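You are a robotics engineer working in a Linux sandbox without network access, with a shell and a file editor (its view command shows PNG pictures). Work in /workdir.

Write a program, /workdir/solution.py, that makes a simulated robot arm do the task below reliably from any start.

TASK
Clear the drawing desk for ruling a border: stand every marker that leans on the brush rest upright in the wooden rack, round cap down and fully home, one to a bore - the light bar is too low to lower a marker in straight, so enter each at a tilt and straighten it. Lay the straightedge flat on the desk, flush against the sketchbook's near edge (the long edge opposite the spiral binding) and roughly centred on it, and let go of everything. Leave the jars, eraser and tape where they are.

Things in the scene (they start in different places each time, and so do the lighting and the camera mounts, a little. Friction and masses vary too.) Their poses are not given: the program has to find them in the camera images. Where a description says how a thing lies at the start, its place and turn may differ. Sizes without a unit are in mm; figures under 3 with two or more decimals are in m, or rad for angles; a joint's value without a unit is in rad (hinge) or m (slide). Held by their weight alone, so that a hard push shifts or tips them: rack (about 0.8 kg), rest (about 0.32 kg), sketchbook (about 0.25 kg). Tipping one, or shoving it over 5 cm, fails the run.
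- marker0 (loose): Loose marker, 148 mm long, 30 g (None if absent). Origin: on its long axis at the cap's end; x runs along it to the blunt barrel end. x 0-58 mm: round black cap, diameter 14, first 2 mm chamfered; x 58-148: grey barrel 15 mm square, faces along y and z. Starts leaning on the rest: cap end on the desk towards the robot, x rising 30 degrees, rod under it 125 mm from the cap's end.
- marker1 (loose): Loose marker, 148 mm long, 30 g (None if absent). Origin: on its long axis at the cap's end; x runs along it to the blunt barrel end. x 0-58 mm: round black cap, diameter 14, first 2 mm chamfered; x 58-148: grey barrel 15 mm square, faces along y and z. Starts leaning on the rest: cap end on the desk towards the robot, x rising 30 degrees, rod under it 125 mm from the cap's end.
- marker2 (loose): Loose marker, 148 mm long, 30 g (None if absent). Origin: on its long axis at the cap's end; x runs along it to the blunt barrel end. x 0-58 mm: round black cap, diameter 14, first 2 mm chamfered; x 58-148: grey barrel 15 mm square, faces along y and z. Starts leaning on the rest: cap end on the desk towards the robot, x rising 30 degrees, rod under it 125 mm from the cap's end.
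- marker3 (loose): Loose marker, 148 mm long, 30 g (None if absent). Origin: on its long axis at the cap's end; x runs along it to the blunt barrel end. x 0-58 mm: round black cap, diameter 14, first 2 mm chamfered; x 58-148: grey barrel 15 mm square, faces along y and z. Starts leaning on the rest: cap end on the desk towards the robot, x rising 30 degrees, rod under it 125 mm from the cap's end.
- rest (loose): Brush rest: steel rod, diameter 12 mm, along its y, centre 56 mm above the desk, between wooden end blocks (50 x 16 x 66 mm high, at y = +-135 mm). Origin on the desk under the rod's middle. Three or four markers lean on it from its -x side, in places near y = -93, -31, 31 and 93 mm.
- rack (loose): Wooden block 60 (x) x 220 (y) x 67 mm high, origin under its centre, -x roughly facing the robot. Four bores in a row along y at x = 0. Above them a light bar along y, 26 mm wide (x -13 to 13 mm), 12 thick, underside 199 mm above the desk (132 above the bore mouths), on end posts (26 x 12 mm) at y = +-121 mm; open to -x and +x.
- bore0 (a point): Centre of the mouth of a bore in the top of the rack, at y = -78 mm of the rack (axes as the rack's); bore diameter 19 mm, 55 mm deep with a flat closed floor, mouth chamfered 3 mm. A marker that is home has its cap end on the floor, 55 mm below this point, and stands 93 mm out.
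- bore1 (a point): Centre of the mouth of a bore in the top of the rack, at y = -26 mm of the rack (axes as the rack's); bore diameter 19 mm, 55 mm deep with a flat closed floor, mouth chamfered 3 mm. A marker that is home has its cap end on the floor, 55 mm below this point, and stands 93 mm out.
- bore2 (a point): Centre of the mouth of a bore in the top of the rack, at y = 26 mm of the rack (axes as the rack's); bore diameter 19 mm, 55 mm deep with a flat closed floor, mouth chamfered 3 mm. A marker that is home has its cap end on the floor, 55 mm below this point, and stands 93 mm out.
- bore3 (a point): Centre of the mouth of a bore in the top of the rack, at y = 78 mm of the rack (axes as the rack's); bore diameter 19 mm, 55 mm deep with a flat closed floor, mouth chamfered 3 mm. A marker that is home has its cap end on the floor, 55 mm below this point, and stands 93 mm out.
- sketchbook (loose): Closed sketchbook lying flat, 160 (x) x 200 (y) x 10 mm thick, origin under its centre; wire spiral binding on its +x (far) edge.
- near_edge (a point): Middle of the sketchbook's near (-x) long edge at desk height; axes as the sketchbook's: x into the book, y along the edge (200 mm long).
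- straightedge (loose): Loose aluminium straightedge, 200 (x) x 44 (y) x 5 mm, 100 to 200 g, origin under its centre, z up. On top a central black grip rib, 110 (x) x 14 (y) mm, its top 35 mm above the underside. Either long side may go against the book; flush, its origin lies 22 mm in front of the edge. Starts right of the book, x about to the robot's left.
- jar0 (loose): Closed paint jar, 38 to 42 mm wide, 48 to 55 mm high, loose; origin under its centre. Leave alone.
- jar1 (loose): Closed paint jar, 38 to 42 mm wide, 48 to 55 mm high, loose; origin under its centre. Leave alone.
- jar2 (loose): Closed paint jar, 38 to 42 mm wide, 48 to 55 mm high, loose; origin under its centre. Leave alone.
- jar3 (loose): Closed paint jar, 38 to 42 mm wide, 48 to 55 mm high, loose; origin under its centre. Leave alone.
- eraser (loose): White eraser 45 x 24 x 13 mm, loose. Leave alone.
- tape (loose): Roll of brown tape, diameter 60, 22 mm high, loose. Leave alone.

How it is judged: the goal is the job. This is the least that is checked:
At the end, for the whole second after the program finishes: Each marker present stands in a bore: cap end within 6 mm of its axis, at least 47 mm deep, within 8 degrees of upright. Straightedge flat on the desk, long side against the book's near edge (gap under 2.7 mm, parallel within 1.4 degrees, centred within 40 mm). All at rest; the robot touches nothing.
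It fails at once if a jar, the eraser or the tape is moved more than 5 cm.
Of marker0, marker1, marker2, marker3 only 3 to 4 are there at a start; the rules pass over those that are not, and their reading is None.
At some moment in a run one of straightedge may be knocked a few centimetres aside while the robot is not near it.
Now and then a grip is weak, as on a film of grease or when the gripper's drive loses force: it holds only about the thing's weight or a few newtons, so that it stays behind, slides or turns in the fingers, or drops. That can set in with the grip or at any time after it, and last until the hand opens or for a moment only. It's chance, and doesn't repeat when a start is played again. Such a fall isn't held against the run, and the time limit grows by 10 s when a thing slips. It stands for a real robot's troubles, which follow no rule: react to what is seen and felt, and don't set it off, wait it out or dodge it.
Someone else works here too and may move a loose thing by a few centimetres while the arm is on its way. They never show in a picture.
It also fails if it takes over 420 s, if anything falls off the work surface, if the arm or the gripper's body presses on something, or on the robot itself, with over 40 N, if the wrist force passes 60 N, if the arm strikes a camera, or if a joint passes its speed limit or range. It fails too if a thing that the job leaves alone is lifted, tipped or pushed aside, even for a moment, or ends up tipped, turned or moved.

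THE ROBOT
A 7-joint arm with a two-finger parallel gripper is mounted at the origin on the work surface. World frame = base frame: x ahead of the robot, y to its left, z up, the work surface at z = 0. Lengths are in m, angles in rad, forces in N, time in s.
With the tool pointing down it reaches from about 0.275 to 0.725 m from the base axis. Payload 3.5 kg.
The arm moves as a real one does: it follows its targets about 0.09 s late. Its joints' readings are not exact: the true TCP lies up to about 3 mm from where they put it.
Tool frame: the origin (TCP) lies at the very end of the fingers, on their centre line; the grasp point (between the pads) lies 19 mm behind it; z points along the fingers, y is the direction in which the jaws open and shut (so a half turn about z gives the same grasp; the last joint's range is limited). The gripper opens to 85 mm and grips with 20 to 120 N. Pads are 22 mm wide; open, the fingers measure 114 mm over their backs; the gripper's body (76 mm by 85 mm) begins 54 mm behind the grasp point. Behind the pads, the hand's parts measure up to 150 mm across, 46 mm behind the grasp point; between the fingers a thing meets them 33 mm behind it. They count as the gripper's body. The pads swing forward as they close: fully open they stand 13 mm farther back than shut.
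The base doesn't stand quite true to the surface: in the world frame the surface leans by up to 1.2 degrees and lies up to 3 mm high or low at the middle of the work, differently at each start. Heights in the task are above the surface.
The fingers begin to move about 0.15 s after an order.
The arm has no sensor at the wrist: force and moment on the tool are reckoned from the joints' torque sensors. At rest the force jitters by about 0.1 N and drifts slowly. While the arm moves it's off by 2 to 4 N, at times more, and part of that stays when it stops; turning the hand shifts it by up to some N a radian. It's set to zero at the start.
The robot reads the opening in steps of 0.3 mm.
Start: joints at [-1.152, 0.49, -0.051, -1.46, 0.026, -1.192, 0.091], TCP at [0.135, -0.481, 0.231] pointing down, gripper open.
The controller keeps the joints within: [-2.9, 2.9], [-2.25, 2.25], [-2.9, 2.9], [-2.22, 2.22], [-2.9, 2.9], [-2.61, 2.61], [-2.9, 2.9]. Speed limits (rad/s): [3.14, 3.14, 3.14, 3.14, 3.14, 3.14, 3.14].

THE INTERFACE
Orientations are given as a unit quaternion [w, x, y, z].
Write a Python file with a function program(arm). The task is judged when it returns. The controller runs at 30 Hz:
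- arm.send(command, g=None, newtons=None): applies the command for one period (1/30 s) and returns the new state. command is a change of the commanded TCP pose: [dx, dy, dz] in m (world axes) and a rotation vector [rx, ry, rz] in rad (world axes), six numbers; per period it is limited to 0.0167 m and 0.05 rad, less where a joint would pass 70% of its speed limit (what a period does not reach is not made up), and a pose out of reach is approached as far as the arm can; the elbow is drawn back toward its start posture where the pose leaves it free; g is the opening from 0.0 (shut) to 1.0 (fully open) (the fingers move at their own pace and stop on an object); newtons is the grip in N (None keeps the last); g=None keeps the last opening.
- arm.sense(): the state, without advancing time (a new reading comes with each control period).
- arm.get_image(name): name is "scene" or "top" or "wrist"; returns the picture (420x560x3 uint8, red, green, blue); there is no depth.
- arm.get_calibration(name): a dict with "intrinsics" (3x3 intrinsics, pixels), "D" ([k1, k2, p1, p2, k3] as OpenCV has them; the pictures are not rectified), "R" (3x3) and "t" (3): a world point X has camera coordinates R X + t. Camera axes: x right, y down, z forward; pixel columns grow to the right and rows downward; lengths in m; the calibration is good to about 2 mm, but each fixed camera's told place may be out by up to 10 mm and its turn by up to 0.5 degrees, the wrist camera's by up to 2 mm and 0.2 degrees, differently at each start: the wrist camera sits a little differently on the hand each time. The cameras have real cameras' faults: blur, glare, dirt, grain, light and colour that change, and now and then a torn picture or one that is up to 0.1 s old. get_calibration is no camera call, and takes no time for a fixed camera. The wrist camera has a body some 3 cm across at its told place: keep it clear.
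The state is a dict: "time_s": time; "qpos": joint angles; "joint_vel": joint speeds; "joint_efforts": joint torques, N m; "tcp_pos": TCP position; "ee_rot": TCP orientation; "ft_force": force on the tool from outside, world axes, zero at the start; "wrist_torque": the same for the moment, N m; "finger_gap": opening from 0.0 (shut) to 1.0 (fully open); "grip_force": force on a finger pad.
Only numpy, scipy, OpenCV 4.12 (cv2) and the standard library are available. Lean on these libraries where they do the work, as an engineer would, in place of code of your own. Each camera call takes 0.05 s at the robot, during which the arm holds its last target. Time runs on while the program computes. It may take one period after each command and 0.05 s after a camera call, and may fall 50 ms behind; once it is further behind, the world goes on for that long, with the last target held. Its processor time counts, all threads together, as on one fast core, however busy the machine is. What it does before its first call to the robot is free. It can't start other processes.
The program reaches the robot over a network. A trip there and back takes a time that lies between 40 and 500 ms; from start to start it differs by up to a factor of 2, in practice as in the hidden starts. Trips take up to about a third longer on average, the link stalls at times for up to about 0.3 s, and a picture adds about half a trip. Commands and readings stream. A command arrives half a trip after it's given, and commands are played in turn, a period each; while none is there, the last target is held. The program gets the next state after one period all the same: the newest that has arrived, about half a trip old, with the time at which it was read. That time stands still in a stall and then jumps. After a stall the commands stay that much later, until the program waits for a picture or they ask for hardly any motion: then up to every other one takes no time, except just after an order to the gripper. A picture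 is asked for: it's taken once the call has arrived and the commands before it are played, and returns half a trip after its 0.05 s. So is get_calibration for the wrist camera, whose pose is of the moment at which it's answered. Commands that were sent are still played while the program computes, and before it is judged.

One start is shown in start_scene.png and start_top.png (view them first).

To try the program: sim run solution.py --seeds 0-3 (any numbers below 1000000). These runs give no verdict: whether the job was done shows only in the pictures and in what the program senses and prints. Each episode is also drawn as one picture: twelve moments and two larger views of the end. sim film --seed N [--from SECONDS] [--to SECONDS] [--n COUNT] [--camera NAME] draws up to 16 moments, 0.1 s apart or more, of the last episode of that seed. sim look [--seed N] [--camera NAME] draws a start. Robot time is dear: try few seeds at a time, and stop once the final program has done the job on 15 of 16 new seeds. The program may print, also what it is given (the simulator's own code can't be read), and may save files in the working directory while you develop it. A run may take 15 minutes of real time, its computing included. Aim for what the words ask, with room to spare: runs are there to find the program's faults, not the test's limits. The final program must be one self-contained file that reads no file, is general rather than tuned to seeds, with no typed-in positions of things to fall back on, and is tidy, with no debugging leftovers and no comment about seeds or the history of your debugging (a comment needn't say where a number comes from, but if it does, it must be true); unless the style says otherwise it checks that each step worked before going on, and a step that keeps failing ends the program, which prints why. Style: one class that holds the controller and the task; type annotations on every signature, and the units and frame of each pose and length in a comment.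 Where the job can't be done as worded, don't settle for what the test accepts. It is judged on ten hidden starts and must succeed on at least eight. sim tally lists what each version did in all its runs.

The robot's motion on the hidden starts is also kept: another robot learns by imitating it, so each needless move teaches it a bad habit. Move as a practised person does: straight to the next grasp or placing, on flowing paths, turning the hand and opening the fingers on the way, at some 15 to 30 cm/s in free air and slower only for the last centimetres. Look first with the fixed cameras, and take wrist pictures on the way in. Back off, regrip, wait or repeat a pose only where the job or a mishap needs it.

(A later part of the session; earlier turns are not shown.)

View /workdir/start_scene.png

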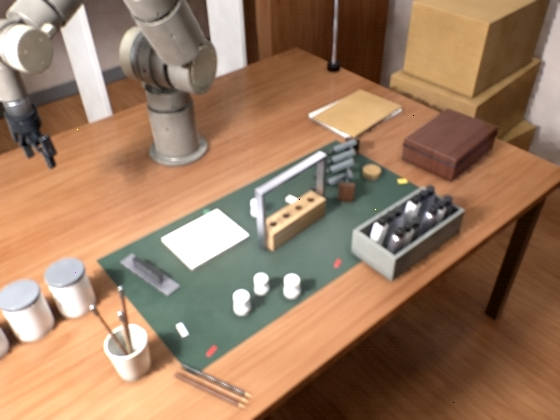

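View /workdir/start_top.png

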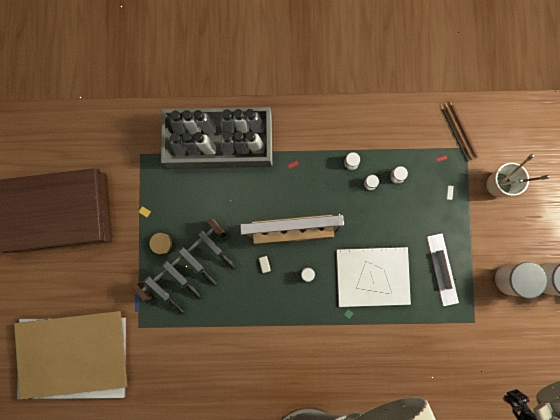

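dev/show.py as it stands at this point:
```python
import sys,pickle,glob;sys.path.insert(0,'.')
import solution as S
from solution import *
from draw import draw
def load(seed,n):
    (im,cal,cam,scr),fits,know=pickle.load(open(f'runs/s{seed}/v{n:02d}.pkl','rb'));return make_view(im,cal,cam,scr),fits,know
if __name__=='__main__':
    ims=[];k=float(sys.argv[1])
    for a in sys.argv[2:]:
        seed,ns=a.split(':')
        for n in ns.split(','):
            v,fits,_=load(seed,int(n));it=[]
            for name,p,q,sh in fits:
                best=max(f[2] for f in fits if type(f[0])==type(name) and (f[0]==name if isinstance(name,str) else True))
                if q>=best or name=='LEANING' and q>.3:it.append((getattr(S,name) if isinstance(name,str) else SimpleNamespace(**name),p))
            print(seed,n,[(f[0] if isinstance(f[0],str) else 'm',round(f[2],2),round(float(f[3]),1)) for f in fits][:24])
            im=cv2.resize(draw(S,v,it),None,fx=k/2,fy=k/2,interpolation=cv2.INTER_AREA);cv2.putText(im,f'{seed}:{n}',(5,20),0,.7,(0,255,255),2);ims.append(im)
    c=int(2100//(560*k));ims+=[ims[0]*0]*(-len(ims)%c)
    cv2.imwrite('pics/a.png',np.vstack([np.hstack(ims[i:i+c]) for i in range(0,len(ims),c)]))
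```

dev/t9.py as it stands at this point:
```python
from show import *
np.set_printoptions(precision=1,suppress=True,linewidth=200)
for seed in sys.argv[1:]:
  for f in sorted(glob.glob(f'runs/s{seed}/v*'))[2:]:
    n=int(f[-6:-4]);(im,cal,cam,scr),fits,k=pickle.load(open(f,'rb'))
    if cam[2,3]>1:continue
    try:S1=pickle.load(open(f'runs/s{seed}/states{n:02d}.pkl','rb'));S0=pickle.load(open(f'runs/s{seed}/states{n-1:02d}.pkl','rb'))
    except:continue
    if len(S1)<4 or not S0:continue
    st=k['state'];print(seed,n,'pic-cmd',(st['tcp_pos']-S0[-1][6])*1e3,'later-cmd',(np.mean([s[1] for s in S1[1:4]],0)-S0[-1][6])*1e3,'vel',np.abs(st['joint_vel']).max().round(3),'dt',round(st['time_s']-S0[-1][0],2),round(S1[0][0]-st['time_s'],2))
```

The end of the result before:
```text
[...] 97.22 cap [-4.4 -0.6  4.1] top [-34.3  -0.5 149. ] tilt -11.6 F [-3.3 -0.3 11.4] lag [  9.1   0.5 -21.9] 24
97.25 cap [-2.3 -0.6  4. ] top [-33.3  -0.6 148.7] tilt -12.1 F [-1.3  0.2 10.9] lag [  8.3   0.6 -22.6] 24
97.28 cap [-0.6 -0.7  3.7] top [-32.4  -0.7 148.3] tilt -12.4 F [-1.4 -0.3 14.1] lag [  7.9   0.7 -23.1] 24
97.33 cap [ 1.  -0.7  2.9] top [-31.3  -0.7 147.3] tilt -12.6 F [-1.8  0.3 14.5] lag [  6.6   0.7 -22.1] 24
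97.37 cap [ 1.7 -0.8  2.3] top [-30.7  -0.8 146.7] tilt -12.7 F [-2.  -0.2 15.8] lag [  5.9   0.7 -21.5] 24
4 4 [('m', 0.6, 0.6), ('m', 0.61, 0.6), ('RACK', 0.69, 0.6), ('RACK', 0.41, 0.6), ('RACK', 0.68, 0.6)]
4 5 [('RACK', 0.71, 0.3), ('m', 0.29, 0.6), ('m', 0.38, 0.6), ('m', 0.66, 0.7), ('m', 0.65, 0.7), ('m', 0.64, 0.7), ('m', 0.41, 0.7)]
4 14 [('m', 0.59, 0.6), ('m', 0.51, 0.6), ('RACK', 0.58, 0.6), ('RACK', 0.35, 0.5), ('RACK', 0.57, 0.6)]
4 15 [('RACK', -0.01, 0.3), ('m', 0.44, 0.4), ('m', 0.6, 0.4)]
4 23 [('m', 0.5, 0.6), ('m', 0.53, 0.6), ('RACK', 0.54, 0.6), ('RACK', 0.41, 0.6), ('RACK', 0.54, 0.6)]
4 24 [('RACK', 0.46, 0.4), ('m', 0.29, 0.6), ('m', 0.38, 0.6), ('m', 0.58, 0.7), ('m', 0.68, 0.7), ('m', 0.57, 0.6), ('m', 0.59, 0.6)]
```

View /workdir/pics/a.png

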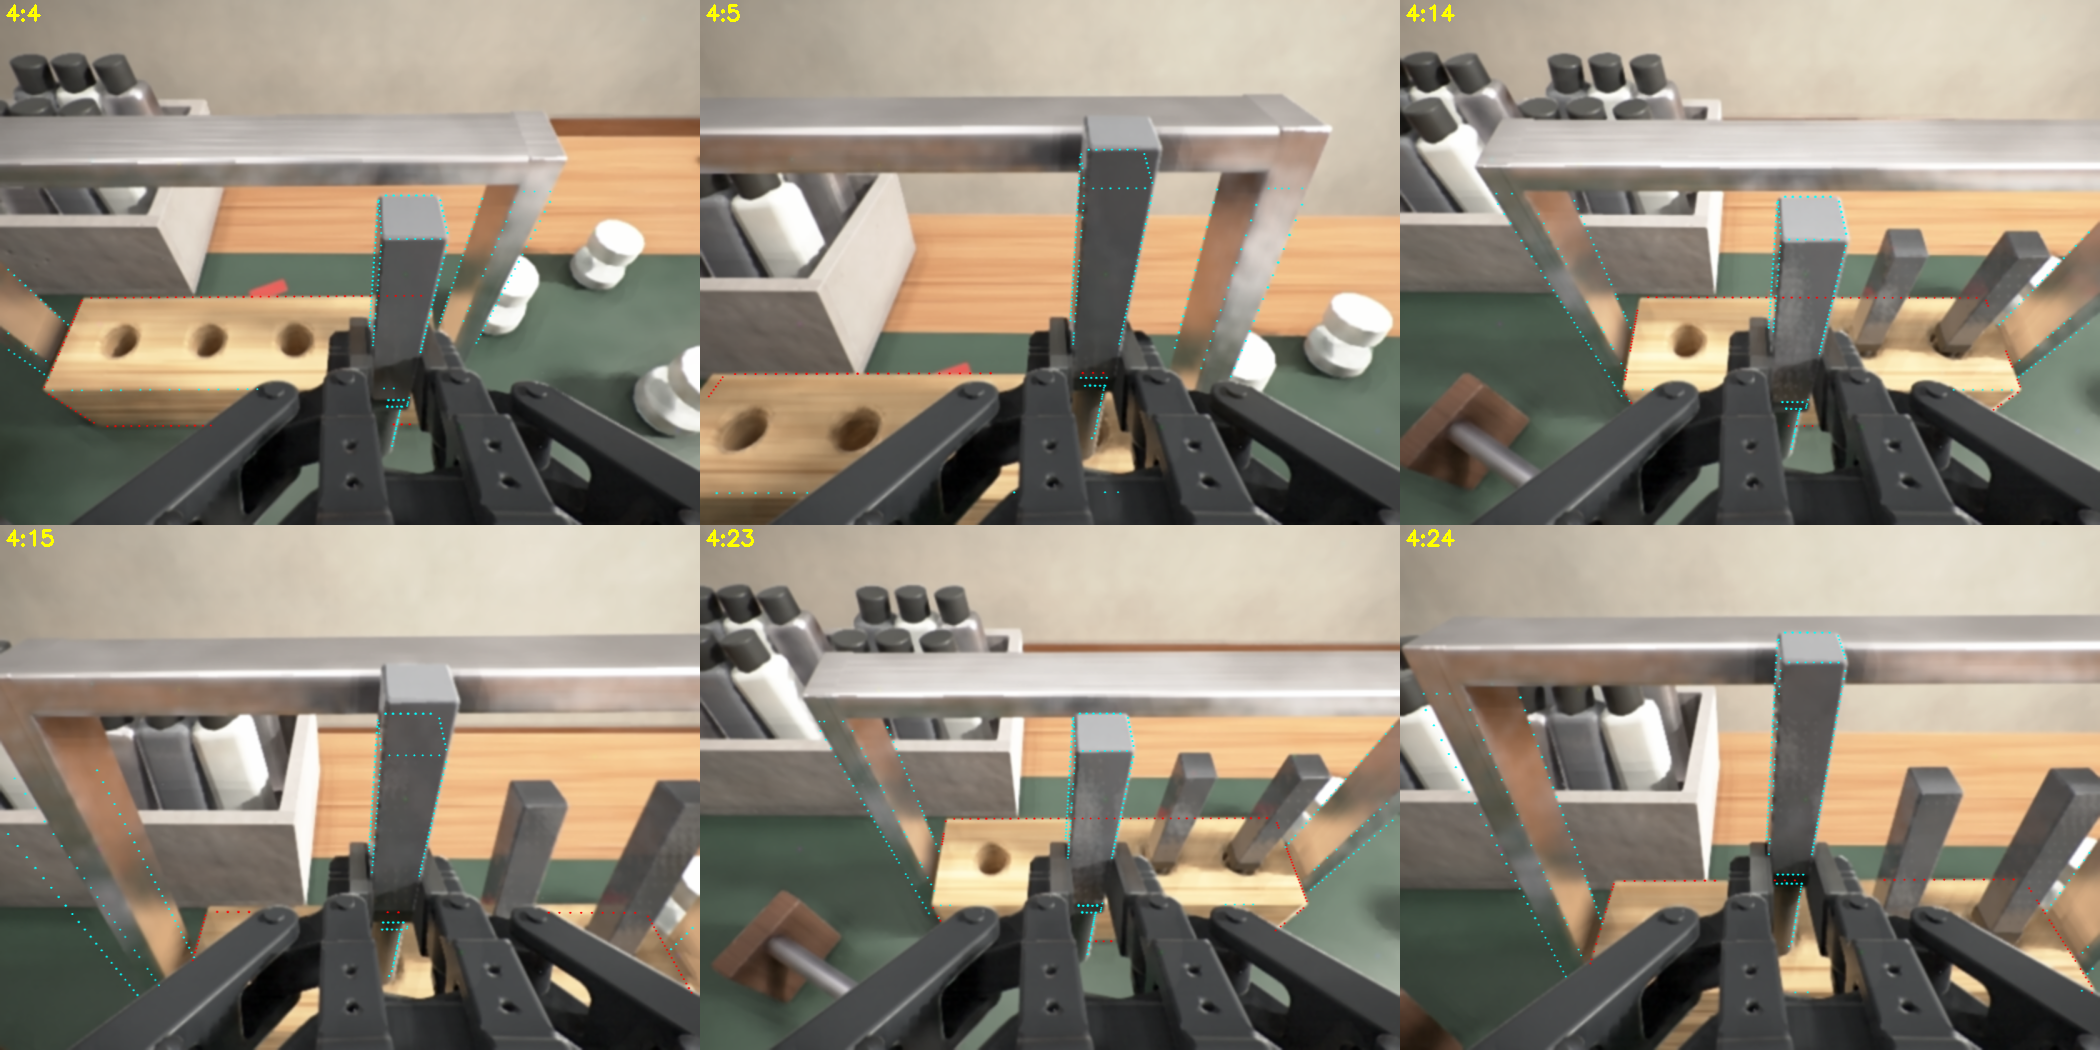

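```bash
cd /workdir && export OMP_NUM_THREADS=1 OPENBLAS_NUM_THREADS=1; grep -v -E "leaning \[|grasp True|  dir|drawn|route" dev/last.log | sed -n '/^seed 6/,$p'; python3 dev/show.py 1.25 6:14 7:8 3:14,15,13,1
```

View /workdir/pics/a.png

```text
seed 6: ran (83.96 s, 6.28 s of it while the program computed)
  peaks (forces smoothed over 0.04 s; joint_speed as a share of its limit): {'wrist_N': 44.23, 'joint_speed': 0.59}; upsets: ['straightedge knocked at 8.6 s']
  printed:
      10.5 v3 move False dF [0.5 1.  0.8] gap 15.0
    The grip has gone weak; taking hold again.
      16.4 v4 held  [ 1.5 -1.4 -0.2  0.1 -0.2  0.1] [0.36 0.44 0.54 0.56 0.39 0.53]
      16.4 v4 rack True [-2.  -3.2 -0.3 -0.   0.  -0.6] [0.81 0.59 0.79]
      19.6 v5 held  [ 0.  -0.  -0.1  0.  -0.1  0. ] [0.45 0.45 0.52 0.39 0.54 0.38]
      19.6 v5 seated True [-0.2 -0.7  1.  -0.5 -0.2 -0.2] 0.78
      26.6 v6 move False dF [2.4 2.  3.9] gap 0.3
    A marker has slipped out of the fingers.
      33.5 v8 held  [-0.7 -0.4 -0.1  0.  -0.1  0. ] [0.32 0.33 0.41 0.41 0.05 0.43]
      33.5 v8 rack True [-4.2  3.3  6.8 -0.   0.3  0. ] [0.71 0.57 0.56]
      35.3 v8 move False dF [ 6.7  2.5 16.3] gap 14.4
      36.1 v9 resync [  3.19   -1.872   9.918   1.218 -23.63   -3.916] [ 0.791  1.196 -0.533 -2.063  0.577  0.848  0.527]
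      36.1 v9 held SLIP [-15.2   0.8  10.5  -0.   -1.1   0. ] [0.26 0.31 0.52 0.5  0.46 0.46]
      36.9 v10 held SLIP [-13.8   1.3  12.5  -0.1   0.4  -0.2] [0.25 0.25 0.56 0.44 0.37 0.34]
      36.9 v10 seated False [ 3.9  0.6  0.5  0.3 -0.4  0.3] 0.33
    A marker has not gone into its bore; backing out.
      38.4 v10 move True dF [19.   5.4 43. ] gap 14.4
      39.2 v11 resync [ -3.381   1.617 -10.117  -0.7    24.408   3.633] [ 0.868  1.002 -0.606 -2.107  0.556  0.512  0.394]
      39.2 v11 held  [-3.4 -1.1 -0.1 -0.1  0.2 -0.1] [0.21 0.39 0.48 0.31 0.44 0.49]
      39.2 v11 rack True [ 1.4  1.9  0.6  0.1 -0.   0.1] [0.72 0.58 0.39]
      41.8 v11 move True dF [ 7.4  5.6 14.3] gap 14.4
      42.4 v12 held SLIP [-14.1   2.3  12.    0.2  -5.3   0.3] [0.18 0.28 0.59 0.45 0.34 0.46]
      42.4 v12 seated True [-0.9 -0.8  0.1  0.3 -0.2  0.3] 0.54
      51.8 v14 held SLIP [ 2.6  2.2  8.2 -0.   2.1 -0.1] [0.2  0.45 0.59 0.56 0.6  0.35]
      51.8 v14 rack True [ 0.1  0.5 -0.6  0.1  0.1  0. ] [0.61 0.49 0.61]
    Laying a marker down for a new grip.
      59.4 v15 stray (array([0.416, 0.087, 0.013]), array([ 0.466,  0.885, -0.008])) [0.63 0.61 0.47 0.43 0.3  0.29]
      67.3 v16 held  [ 1.4  1.9  0.2 -0.  -0.1  0. ] [0.32 0.47 0.48 0.4  0.46 0.38]
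      67.3 v16 rack True [-0.1 -0.9  0.4 -0.  -0.   0.1] [0.6  0.47 0.6 ]
      70.7 v17 held  [ 0.1 -0.1  0.1 -0.1 -0.1 -0. ] [0.6  0.58]
      70.7 v17 seated True [-0.3  0.9 -0.1 -0.5  0.1 -0.3] 0.55
      78.4 v19 move True dF [ 3.6  4.4 11.1] gap 13.2
      79.2 v20 held  [ 1.3  0.4 -0.2 -0.1  0.  -0. ] [0.86 0.86]
      82.3 v21 flush True [ 0.2  0.  -0.2  0.8] [0.89 0.6  0.59 0.95 0.61 0.95]
      82.3 v21 DONE track [0.2 0.2 0.1] [1.1 0.8 3.3]
seed 7: stopped at 61.48 s: the force at the wrist passed 60 N (61.48 s, 10.19 s of it while the program computed)
  peaks (forces smoothed over 0.04 s; joint_speed as a share of its limit): {'wrist_N': 68.22, 'joint_speed': 0.56}; upsets: ['straightedge knocked at 13.7 s']
  printed:
      11.7 v4 held  [0.6 0.7 0.6 0.  0.1 0.1] [0.57 0.65]
      11.7 v4 rack True [ 2.5 -1.3 -3.1 -0.1  0.4 -0.1] [0.51 0.5  0.51]
      12.9 v4 move False dF [ 7.1  3.6 15.9] gap 14.4
      13.3 v5 resync [  4.138   0.759  10.292   1.957 -24.833   1.687] [ 0.208  1.039 -0.137 -2.097  0.063  1.246  0.125]
      13.3 v5 held SLIP [-4.4  0.1  6.1 -0.   8.2 -0.2] [0.32 0.41 0.56 0.67 0.67 0.26]
      13.3 v5 seated False [ 4.5  0.8  0.1 -0.4 -0.  -1.2] 0.56
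    A marker has not gone into its bore; backing out.
      14.6 v5 move True dF [16.6  6.3 44.7] gap 14.4
      15.2 v6 resync [ -4.634  -0.895 -11.913  -3.173  27.268  -1.326] [ 0.283  0.774 -0.238 -2.141 -0.061  0.69   0.224]
      15.2 v6 held SLIP [-15.5   0.6   7.6   0.1  -2.7   0.1] [0.41 0.4  0.68 0.59 0.54 0.48]
      15.2 v6 rack True [ 3.3  1.1  0.7  0.9 -0.2  0.6] [0.58 0.49 0.56]
    Laying a marker down for a new grip.
      22.3 v7 stray (array([0.332, 0.138, 0.018]), array([ 0.957,  0.291, -0.002])) [0.52 0.47 0.47 0.41 0.39 0.35]
      30.1 v8 held SLIP [ -5.2  -1.  -16.2   0.   -0.7  -0. ] [0.18 0.13 0.43 0.52 0.51 0.41]
      30.1 v8 rack True [-1.7 -1.1  0.8 -0.1  0.3 -0.3] [0.64 0.51 0.65]
    Laying a marker down for a new grip.
      36.5 v9 stray (array([0.325, 0.126, 0.008]), array([ 0.935,  0.355, -0.002])) [0.59 0.5  0.43 0.33 0.3  0.29]
      43.4 v10 held  [ 3.   1.1  0.   0.  -0.1  0.1] [0.47 0.58]
      43.4 v10 rack True [ 0.6  0.1 -0.6  0.1  0.  -0. ] [0.62 0.52 0.62]
      46.2 v11 resync [  2.23   -2.211   4.908  -2.489 -10.435  -2.014] [ 0.195  0.969 -0.164 -2.017 -0.027  0.882  0.178]
      46.2 v11 held SLIP [ 0.7 -0.2 -3.1  0.   6.9 -0. ] [0.34 0.37 0.65 0.64 0.48 0.5 ]
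      46.8 v12 held SLIP [ 1.  -0.5 -4.   0.   7.6 -0. ] [0.32 0.34 0.64 0.64 0.49 0.49]
      46.8 v12 seated False [ 1.8  1.9  0.6  0.1 -0.4 -0. ] 0.3
    A marker has not gone into its bore; backing out.
      48.6 v12 move True dF [12.2 12.7 24.7] gap 14.1
      49.2 v13 resync [-2.308  2.755 -4.17   5.013  8.874  2.209] [ 0.471  0.771 -0.299 -2.007  0.429  0.507  0.04 ]
      49.2 v13 held  [-0.   0.7 -0.2  0.  -0.2  0. ] [0.36 0.35 0.32 0.48 0.48 0.08]
      49.2 v13 rack False [ 0.  0. -0.  0.  0.  0.] [0.11 0.08 0.02]
      49.9 v14 held  [2.  0.9 0.4 0.  0.2 0. ] [0.37 0.38 0.3  0.49 0.44 0.5 ]
      49.9 v14 rack False [ 0.  0. -0.  0.  0.  0.] [0.06 0.08 0.01]
      50.8 v15 held  [-0.1  0.8 -0.1  0.  -0.2  0. ] [0.35 0.33 0.32 0.41 0.43 0.23]
      50.8 v15 rack False [ 0.  0. -0.  0.  0.  0.] [ 0.11  0.1  -0.01]
      51.5 v16 held  [-0.1  0.9 -0.   0.  -0.   0. ] [0.35 0.33 0.33 0.27 0.37 0.49]
      51.5 v16 rack False [ 0.  0. -0.  0.  0.  0.] [0.08 0.11 0.01]
    Laying a marker down for a new grip.
      53.4 v16 move False dF [3.9 5.5 7.2] gap 0.0
      55.4 v17 stray (array([0.618, 0.136, 0.005]), array([-0.681, -0.593,  0.43 ])) [0.49 0.44 0.4  0.39 0.38 0.37]
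6 run
6 14 [('m', 0.2, 0.6), ('m', 0.45, 0.6), ('m', 0.59, 0.6), ('m', 0.56, 0.6), ('m', 0.6, 0.6), ('m', 0.35, 0.7), ('RACK', 0.61, 0.7), ('RACK', 0.49, 0.7), ('RACK', 0.61, 0.7), ('TAPE', 0.28, 1.0), ('TAPE', 0.22, 1.0), ('TAPE', 0.86, 1.0), ('TAPE', 0.86, 1.0), ('TAPE', 0.24, 1.0), ('TAPE', 0.3, 1.0), ('ERASER', 0.91, 1.0), ('ERASER', 0.52, 1.0), ('ERASER', 0.56, 1.0), ('ERASER', 0.57, 1.0), ('ERASER', 0.42, 1.0), ('ERASER', 0.33, 1.0)]
7 8 [('m', 0.18, 0.6), ('m', 0.13, 0.6), ('m', 0.43, 0.7), ('m', 0.52, 0.7), ('m', 0.51, 0.7), ('m', 0.41, 0.7), ('RACK', 0.64, 0.4), ('RACK', 0.51, 0.5), ('RACK', 0.65, 0.4)]
3 14 [('m', 0.82, 0.6), ('m', 0.82, 0.6), ('BOOK', 0.86, 0.7), ('BOOK', 0.43, 0.6), ('BOOK', 0.63, 0.7)]
3 15 [('RULE', 0.86, 0.9), ('RULE', 0.64, 0.9), ('RULE', 0.35, 0.9), ('BOOK', 0.97, 0.8), ('BOOK', 0.57, 0.9), ('BOOK', 0.97, 0.8)]
3 13 [('RULE', 0.93, 0.9), ('RULE', 0.56, 0.9), ('RULE', 0.46, 0.9)]
3 1 [('RACK_TOP', 0.36, 0.8), ('RACK_TOP', 0.19, 1.0), ('RACK_TOP', 0.3, 1.0), ('RACK_TOP', 0.27, 1.0), ('RACK_TOP', 0.85, 1.0), ('RACK_TOP', 0.53, 1.0), ('BOOK', 0.27, 1.0), ('BOOK', 0.21, 1.0), ('BOOK', 0.94, 1.0), ('REST_TOP', 0.04, 1.0), ('REST_TOP', 0.2, 0.9), ('REST_TOP', 0.59, 1.0), ('REST_TOP', 0.28, 1.0), ('REST_TOP', 0.49, 1.0), ('REST_TOP', 0.54, 1.0), ('LEANING', 0.49, 1.0), ('LEANING', 0.53, 1.0), ('LEANING', 0.59, 1.0), ('LEANING', 0.11, 1.0), ('LEANING', -0.19, 1.0), ('LEANING', -0.26, 1.0), ('LEANING', -0.12, 1.0), ('LEANING', -0.09, 1.0), ('LEANING', -0.24, 1.0)]
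```

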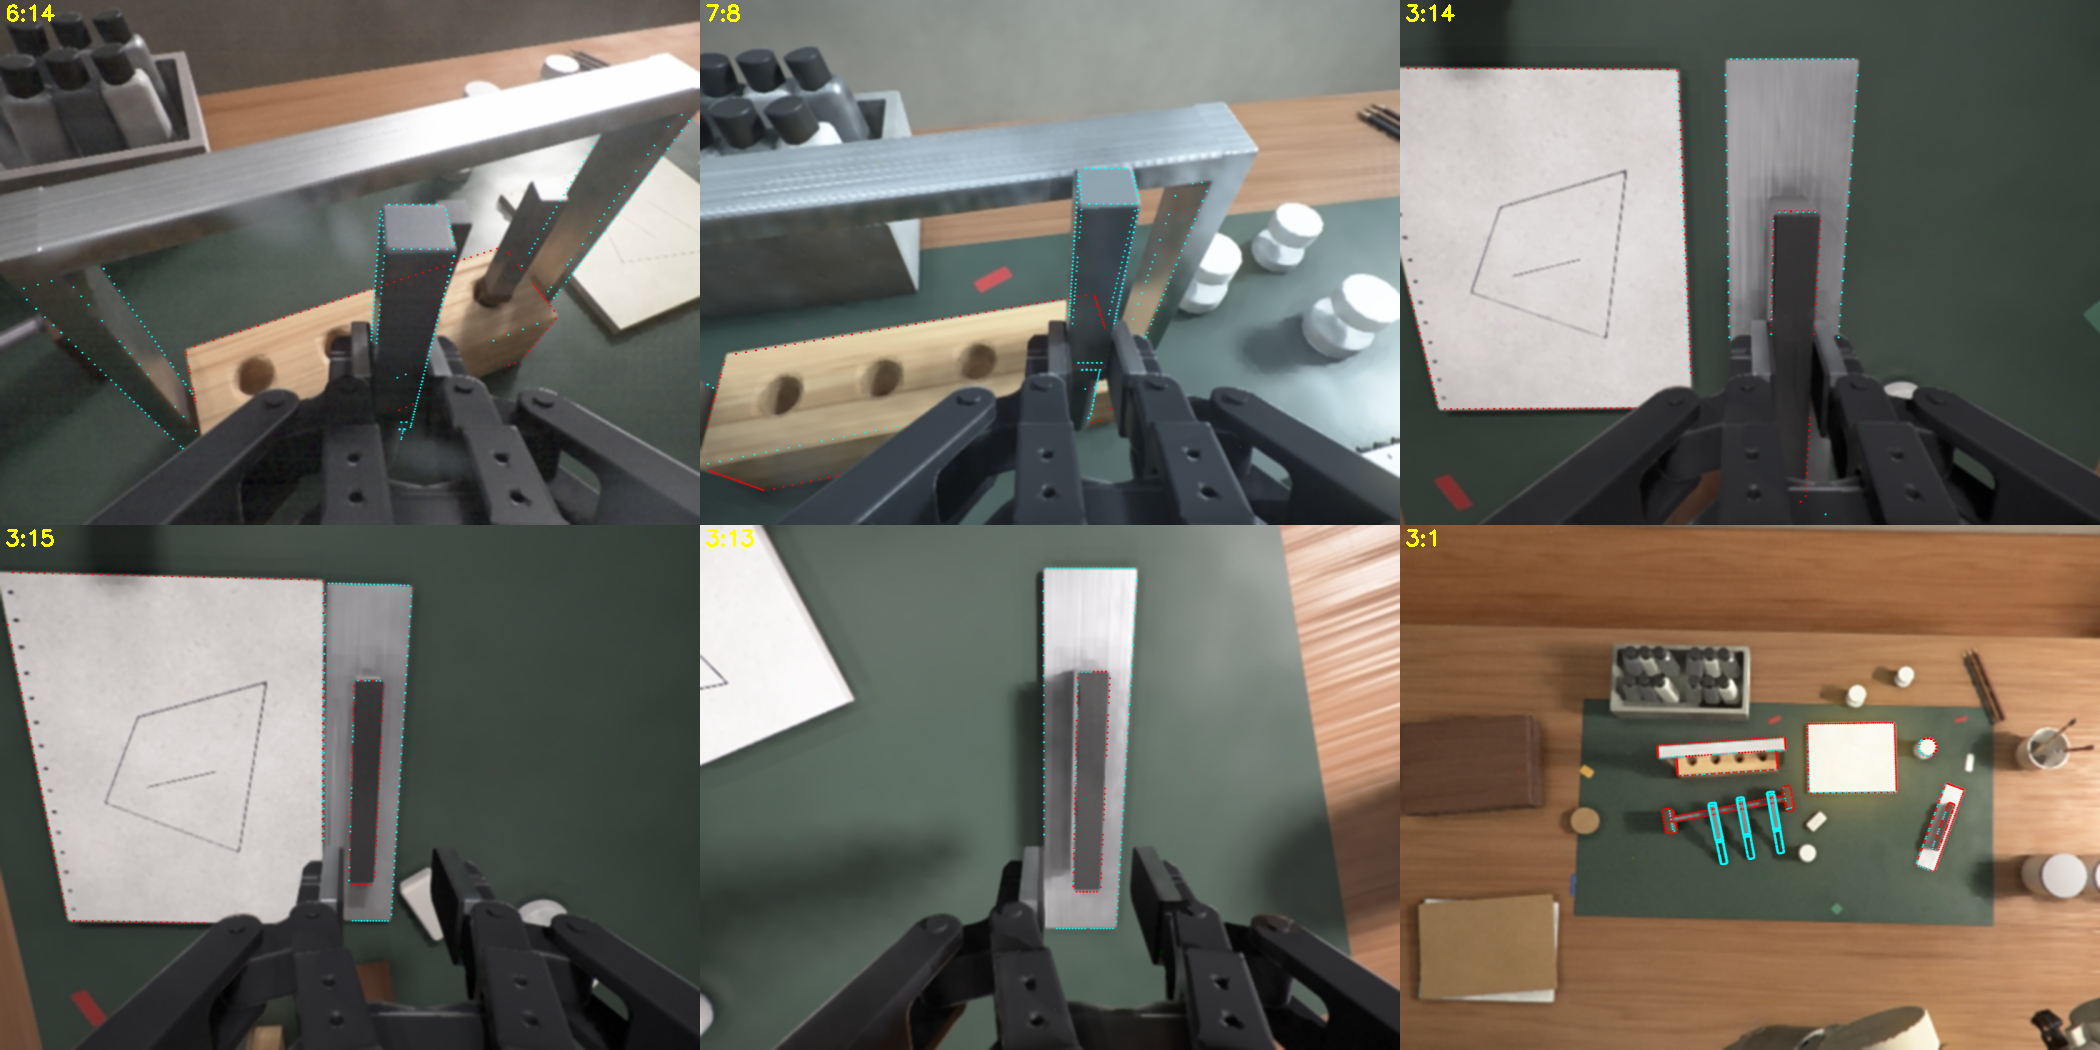

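```bash
cd /workdir && export OMP_NUM_THREADS=1 OPENBLAS_NUM_THREADS=1; cat > dev/t12.py <<'E'
from show import *
np.set_printoptions(precision=1,suppress=True,linewidth=200)
seed,n=sys.argv[1],int(sys.argv[2])
st=pickle.load(open(f'runs/s{seed}/states{n:02d}.pkl','rb'))
_,_,k=load(seed,n+1)
B=inv(k['book'])
print('rest',apply(B@k['rest'],[(x,y,.066) for x in(-.025,.025) for y in(-.143,-.127)])*1e3,[ (B@j)[:3,3]*1e3 for j in k['jars']])
for s in st[10:70:2]:
    H=B@kinematics(s[5])[0]@inv(RULE_GRIP)
    print(round(s[0],2),H[:3,3]*1e3,apply(H,[(-.1,0,0),(.1,0,0)])[:,2]*1e3,'cmd',apply(B,s[6])*1e3,'F',s[2],round(s[4]))
E
python3 dev/t12.py 3 14; sim film --seed 3 --from 42.5 --to 45 --n 8
```

```text
rest [[-118.2  139.8   64.9]
 [-120.9  155.6   64.9]
 [ -68.9  148.4   64.2]
 [ -71.7  164.2   64.2]] [array([  15.7, -159.2,   -1.8]), array([-216.2,  108.5,    0.4]), array([ -90.7, -208.4,   -0.3])]
42.95 [-129.9    4.1   85. ] [84.6 85.3] cmd [-110.8    0.2   89.9] F [-0.2  0.1 -3.3] 23
43.05 [-129.4    4.6   83.9] [83.6 84.2] cmd [-107.7   -0.5   82.9] F [-0.2 -0.7 -3.6] 23
43.1 [-127.8    4.4   83.6] [83.4 83.8] cmd [-106.7   -0.7   75.2] F [-1.2  0.3 -4. ] 23
43.17 [-120.8    2.5   83.2] [82.9 83.5] cmd [-106.6   -0.7   67.2] F [-1.2  0.3 -0.7] 23
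43.24 [-113.6    0.7   79.7] [79.5 80. ] cmd [-106.5   -0.7   59.2] F [-0.  -1.2 -0.5] 23
43.3 [-109.6   -0.2   73.9] [73.8 74. ] cmd [-106.3   -0.7   51.2] F [-0.4 -0.7 -1.2] 23
43.38 [-107.2   -0.8   64.3] [64.3 64.3] cmd [-106.2   -0.7   43.3] F [ 0.  -1.7 -2. ] 23
43.44 [-106.    -1.    56.3] [56.3 56.3] cmd [-106.1   -0.7   35.8] F [ 0.7 -0.2 -2.4] 23
43.52 [-106.    -1.1   47.7] [47.7 47.8] cmd [-106.    -0.7   29.3] F [-0.5  0.2 -2.1] 23
43.58 [-106.3   -0.9   40.8] [40.7 40.8] cmd [-105.7   -0.7   24.5] F [-0.4 -0.9 -2.6] 23
43.64 [-106.2   -0.8   32.9] [32.8 32.9] cmd [-105.2   -0.7   21.6] F [-0.3 -1.3 -2.6] 23
43.67 [-106.1   -0.8   28.9] [28.9 29. ] cmd [-104.2   -0.7   20.1] F [-0.7 -0.5 -2.7] 23
43.74 [-106.1   -0.7   21.2] [21.2 21.3] cmd [-103.1   -0.7   19.5] F [-1.  -0.6 -2.7] 23
43.84 [-106.2   -0.9   11.6] [11.5 11.6] cmd [-102.    -0.7   19.2] F [ 0.5 -2.5  0.7] 24
43.91 [-105.8   -1.8    7.8] [7.6 8. ] cmd [-101.2   -0.7   19.1] F [ 0.4 -2.4  1.8] 24
43.98 [-105.1   -2.1    6.8] [6.6 7. ] cmd [-100.9   -0.7   19. ] F [-3.6  0.  17.8] 26
44.03 [-104.6   -2.     6.6] [6.3 6.8] cmd [-100.9   -0.7   19. ] F [-6.9  3.3 31.9] 28
44.11 [-102.9   -2.2    6.4] [6.1 6.7] cmd [-100.9   -0.7   19. ] F [-6.9  3.8 29.6] 30
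44.18 [-101.4   -2.2    6.3] [6.  6.6] cmd [-100.9   -0.7   19. ] F [-6.5  2.5 28.2] 31
44.24 [-100.3   -2.3    6.1] [5.8 6.4] cmd [-100.9   -0.7   19.1] F [-5.1  2.6 25.5] 31
44.31 [-99.7  -2.2   5.9] [5.6 6.2] cmd [-100.9   -0.7   19.6] F [-3.1  2.3 25.7] 32
44.37 [-99.9  -1.7   4.5] [4.3 4.7] cmd [-100.8   -0.7   21.4] F [-0.7 -0.7 -0.2] 0
44.43 [-101.4   -0.4    2.2] [2.2 2.1] cmd [-100.8   -0.7   25.5] F [-1.5 -0.8 -2.6] 0
44.48 [-100.6   -0.6    3. ] [3. 3.] cmd [-100.8   -0.5   32.1] F [-0.2 -1.3 -0.9] 0
44.58 [-101.7   -0.7    1.6] [1.6 1.6] cmd [-101.     0.2   41.6] F [-1.  -0.1 -2.7] 0
44.63 [-101.6   -0.7    2.1] [2.1 2.1] cmd [-101.7    1.8   54. ] F [-0.2 -0.1 -2.5] 0
44.68 [-101.3   -0.7    3.6] [3.6 3.6] cmd [-102.8    4.1   68.4] F [-0.  -0.8 -2.4] 0
44.77 [-101.6   -0.5    9.1] [9.1 9.1] cmd [-104.     6.6   82.3] F [ 0.5 -0.4 -2.2] 0
44.83 [-101.9   -0.4   15.4] [15.4 15.4] cmd [-104.9    8.6   92.6] F [ 0.  -1.1 -2.3] 0
44.88 [-102.3    0.    22.5] [22.5 22.5] cmd [-105.4    9.6   98.2] F [-0.8 -2.  -2.7] 0
picture: /workdir/pics/part_1_3.png
```

```bash
cd /workdir && export OMP_NUM_THREADS=1 OPENBLAS_NUM_THREADS=1; cat > dev/t13.py <<'E'
from show import *
np.set_printoptions(precision=1,suppress=True,linewidth=200)
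T=lambda p:to_twist(p)/np.repeat([MM,DEG],3)
for seed in sys.argv[1:]:
  for f in sorted(glob.glob(f'runs/s{seed}/v*'))[1:]:
    n=int(f[-6:-4]);v,fits,k=load(seed,n)
    D=DeskClearer.__new__(DeskClearer);vars(D).update(k)
    for nm in 'BOOK','RULE','REST','RACK':
        r=[x for x in fits if x[0]==nm]
        if len(r)>1:
            b=max(r,key=lambda x:x[2]);print(seed,n,nm,round(b[2],2),b[1][:3,3]*1e3,'vs desk',T(inv(D.on_desk(b[1]))@b[1])[2:5])
seed=3
_,_,k=load(3,14);D=DeskClearer.__new__(DeskClearer);vars(D).update(k);_,_,k=load(3,13);D.state=k['state']
start=D.rule@RULE_GRIP
for p in D.carries(start):
    path=trajectory(start,p.legs);print(p.margin,p.drop_from,rehearse(D.state['qpos'],path).room,[round(clearance(path[12:],HOLD_GAP,[t],boxes_of(RULE,inv(RULE_GRIP))),3) for t in D.obstacles()],[round(clearance((D.book@p.place@RULE_GRIP)[None],OPEN_GAP,[t]),3) for t in D.obstacles()])
E
python3 dev/t13.py 3 2 5
```

View /workdir/pics/part_1_3.png

```text
3 2 REST 0.56 [578.7 128.2  -0.7] vs desk [-0.7 -0.  -0.3]
3 4 RACK 0.78 [677.  149.4   2.5] vs desk [ 2.8  0.4 -0.7]
3 7 RACK 0.67 [675.2 149.4   3.2] vs desk [ 1.7 -0.  -0.6]
3 10 RACK 0.63 [676.  150.2   4.7] vs desk [ 2.5 -0.1 -0.6]
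3 13 RULE 0.93 [ 553.3 -356.1   -0.9] vs desk [ 0.2  0.3 -0.5]
3 14 BOOK 0.86 [ 706.5 -152.7    2. ] vs desk [-0.4  0.2  0.1]
3 15 BOOK 0.97 [ 709.5 -154.7    2. ] vs desk [-0.4  0.3 -0. ]
3 15 RULE 0.86 [ 606.7 -154.9    0.1] vs desk [-0.6  1.  -0.4]
2 2 REST 0.53 [588.2 117.6   1.2] vs desk [1.2 0.  0.1]
2 4 RACK 0.66 [709.1  70.3   2. ] vs desk [ 1.1  0.4 -0.8]
2 7 RACK 0.63 [709.7  70.3   3.1] vs desk [ 1.3  0.2 -0.2]
2 10 RACK 0.61 [709.7  70.3   4.1] vs desk [1.8 0.2 0.1]
2 13 RACK 0.66 [709.9  71.6   3.5] vs desk [0.8 0.4 0.2]
2 16 RULE 0.92 [ 512.5 -441.9   -6.3] vs desk [-4.6 -0.7  0.5]
2 17 BOOK 0.87 [ 584.5 -175.1   -1.4] vs desk [0.5 0.1 0. ]
2 18 BOOK 0.94 [ 586.7 -176.2   -1. ] vs desk [ 0.9 -0.1  0. ]
2 18 RULE 0.82 [ 484.6 -175.5   -1.2] vs desk [ 1.6 -0.8 -0.3]
5 2 REST 0.51 [566.7 108.6  -0.5] vs desk [-0.5  0.  -0.1]
5 4 RACK 0.73 [659.2  39.9   4.3] vs desk [ 4.6  0.5 -0.3]
5 7 RACK 0.65 [659.1  39.9   3.9] vs desk [1.8 0.4 0.2]
5 10 RACK 0.6 [658.7  39.9   2.7] vs desk [-0.   0.6  0.2]
5 13 RACK 0.68 [658.9  41.    3.6] vs desk [1.  0.7 0.1]
5 16 RACK 0.69 [660.4  41.9   4.5] vs desk [ 1.6  0.5 -0.2]
5 18 RACK 0.69 [658.2  40.4   2.4] vs desk [-0.6  0.5  0.1]
5 21 RULE 0.92 [ 515.1 -466.4   -6.7] vs desk [-4.4 -0.   0.1]
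5 22 BOOK 0.74 [ 658.2 -271.4   -4.1] vs desk [-1.9  0.2 -0.1]
5 23 BOOK 0.97 [ 659.7 -271.2   -4.9] vs desk [-2.7  0.2  0.2]
5 23 RULE 0.87 [ 558.  -276.7   -5.2] vs desk [-2.  -0.2 -0.1]
-0.4162446355561939 0.022 0.7380076143881251 [0.108, 0.036, 0.142, 0.185, 0.232, 0.057, 0.033, -0.007] [0.129, 0.101, 0.172, 0.223, 0.274, 0.12, 0.079, 0.131]
-0.3105336064659383 0.08 0.7233324227021007 [0.107, 0.041, 0.141, 0.184, 0.231, 0.065, 0.046, -0.005] [0.129, 0.101, 0.172, 0.223, 0.274, 0.12, 0.079, 0.131]
-0.35124499373142753 0.022 0.7372756793854613 [0.108, 0.036, 0.142, 0.185, 0.232, 0.046, 0.043, -0.006] [0.101, 0.086, 0.137, 0.182, 0.23, 0.124, 0.079, 0.159]
-0.3107828218017983 0.08 0.7264073869179732 [0.107, 0.041, 0.141, 0.184, 0.231, 0.056, 0.053, -0.005] [0.101, 0.086, 0.137, 0.182, 0.23, 0.124, 0.079, 0.159]
```

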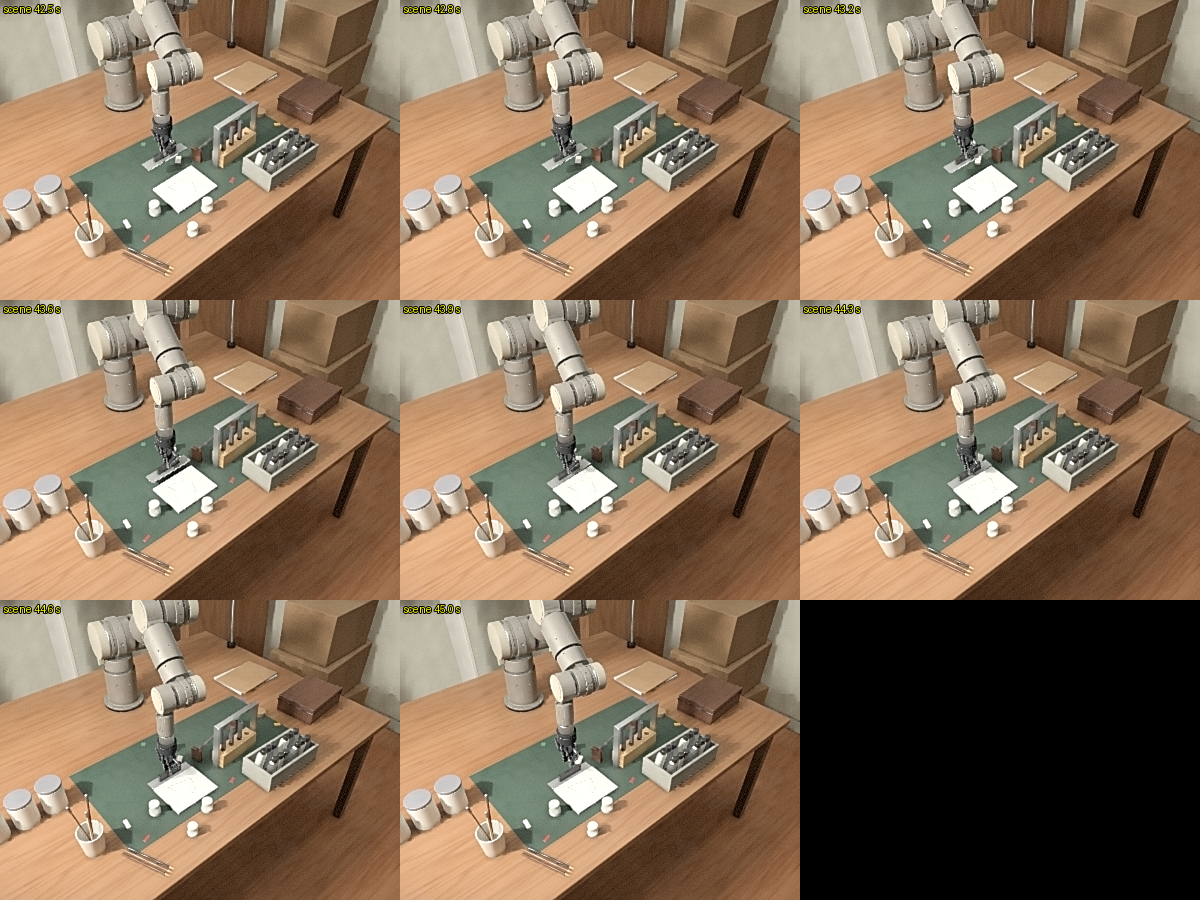

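```bash
cd /workdir && export OMP_NUM_THREADS=1 OPENBLAS_NUM_THREADS=1; cat dev/ttop.py | head -30; cat > dev/t14.py <<'E'
from show import *
import time
np.set_printoptions(precision=0,suppress=True,linewidth=200)
d=pickle.load(open('data/s00.pkl','rb'));print(type(d),d.keys() if hasattr(d,'keys') else len(d))
E
python3 dev/t14.py; sim look --help
```

```text
import pickle,glob,time,sys;sys.path.insert(0,'.')
import solution as S
from solution import *
from draw import draw
np.set_printoptions(precision=2,suppress=True,linewidth=200)
class A:
    def __init__(s,d):s.d=d
    def sense(s):return s.d['s']
    def get_calibration(s,n):return s.d.get('c'+n,s.d['ctop'])
    def get_image(s,n):return s.d[n][0]
L={};ims=[]
for f in sorted(glob.glob('data/s*.pkl')):
    d=pickle.load(open(f,'rb'));D=DeskClearer(A(d));t=time.process_time()
    D.survey();t=time.process_time()-t;v=D.overview;D.top_error=np.eye(4);t2=time.process_time();D.map_clutter();t2=time.process_time()-t2
    t3=time.process_time();r=seen_from_top(v,RULE,88*DEG,2);b=seen_from_top(v,BOOK,24*DEG,1);t3=time.process_time()-t3
    Q=lambda c,n:np.array([m.quality for m in c[:n]])
    print(f[5:8],len(D.waiting),'rule',Q(r,3),'book',Q(b,2),'jar',Q(seen_from_top(v,JAR,0,6),7),'tape',Q(seen_from_top(v,TAPE,0,2),2),'er',Q(seen_from_top(v,ERASER,1.5,4),4),round(t,2),round(t2,2),round(t3,2))
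    ims.append(draw(S,v,D.obstacles()+[(RULE,r[0].pose),(BOOK,b[0].pose)])[230:690,210:990])
cv2.imwrite('pics/a.png',cv2.resize(np.vstack([np.hstack(ims[i:i+3]) for i in range(0,18,3)]),None,fx=.75,fy=.75,interpolation=cv2.INTER_AREA))
<class 'dict'> dict_keys(['s', 'top', 'ctop', 'scene', 'cscene', 'wrist', 'cwrist'])
usage: sim look [-h] [--seed SEED] [--camera CAMERA]

options:
  -h, --help       show this help message and exit
  --seed SEED
  --camera CAMERA
```

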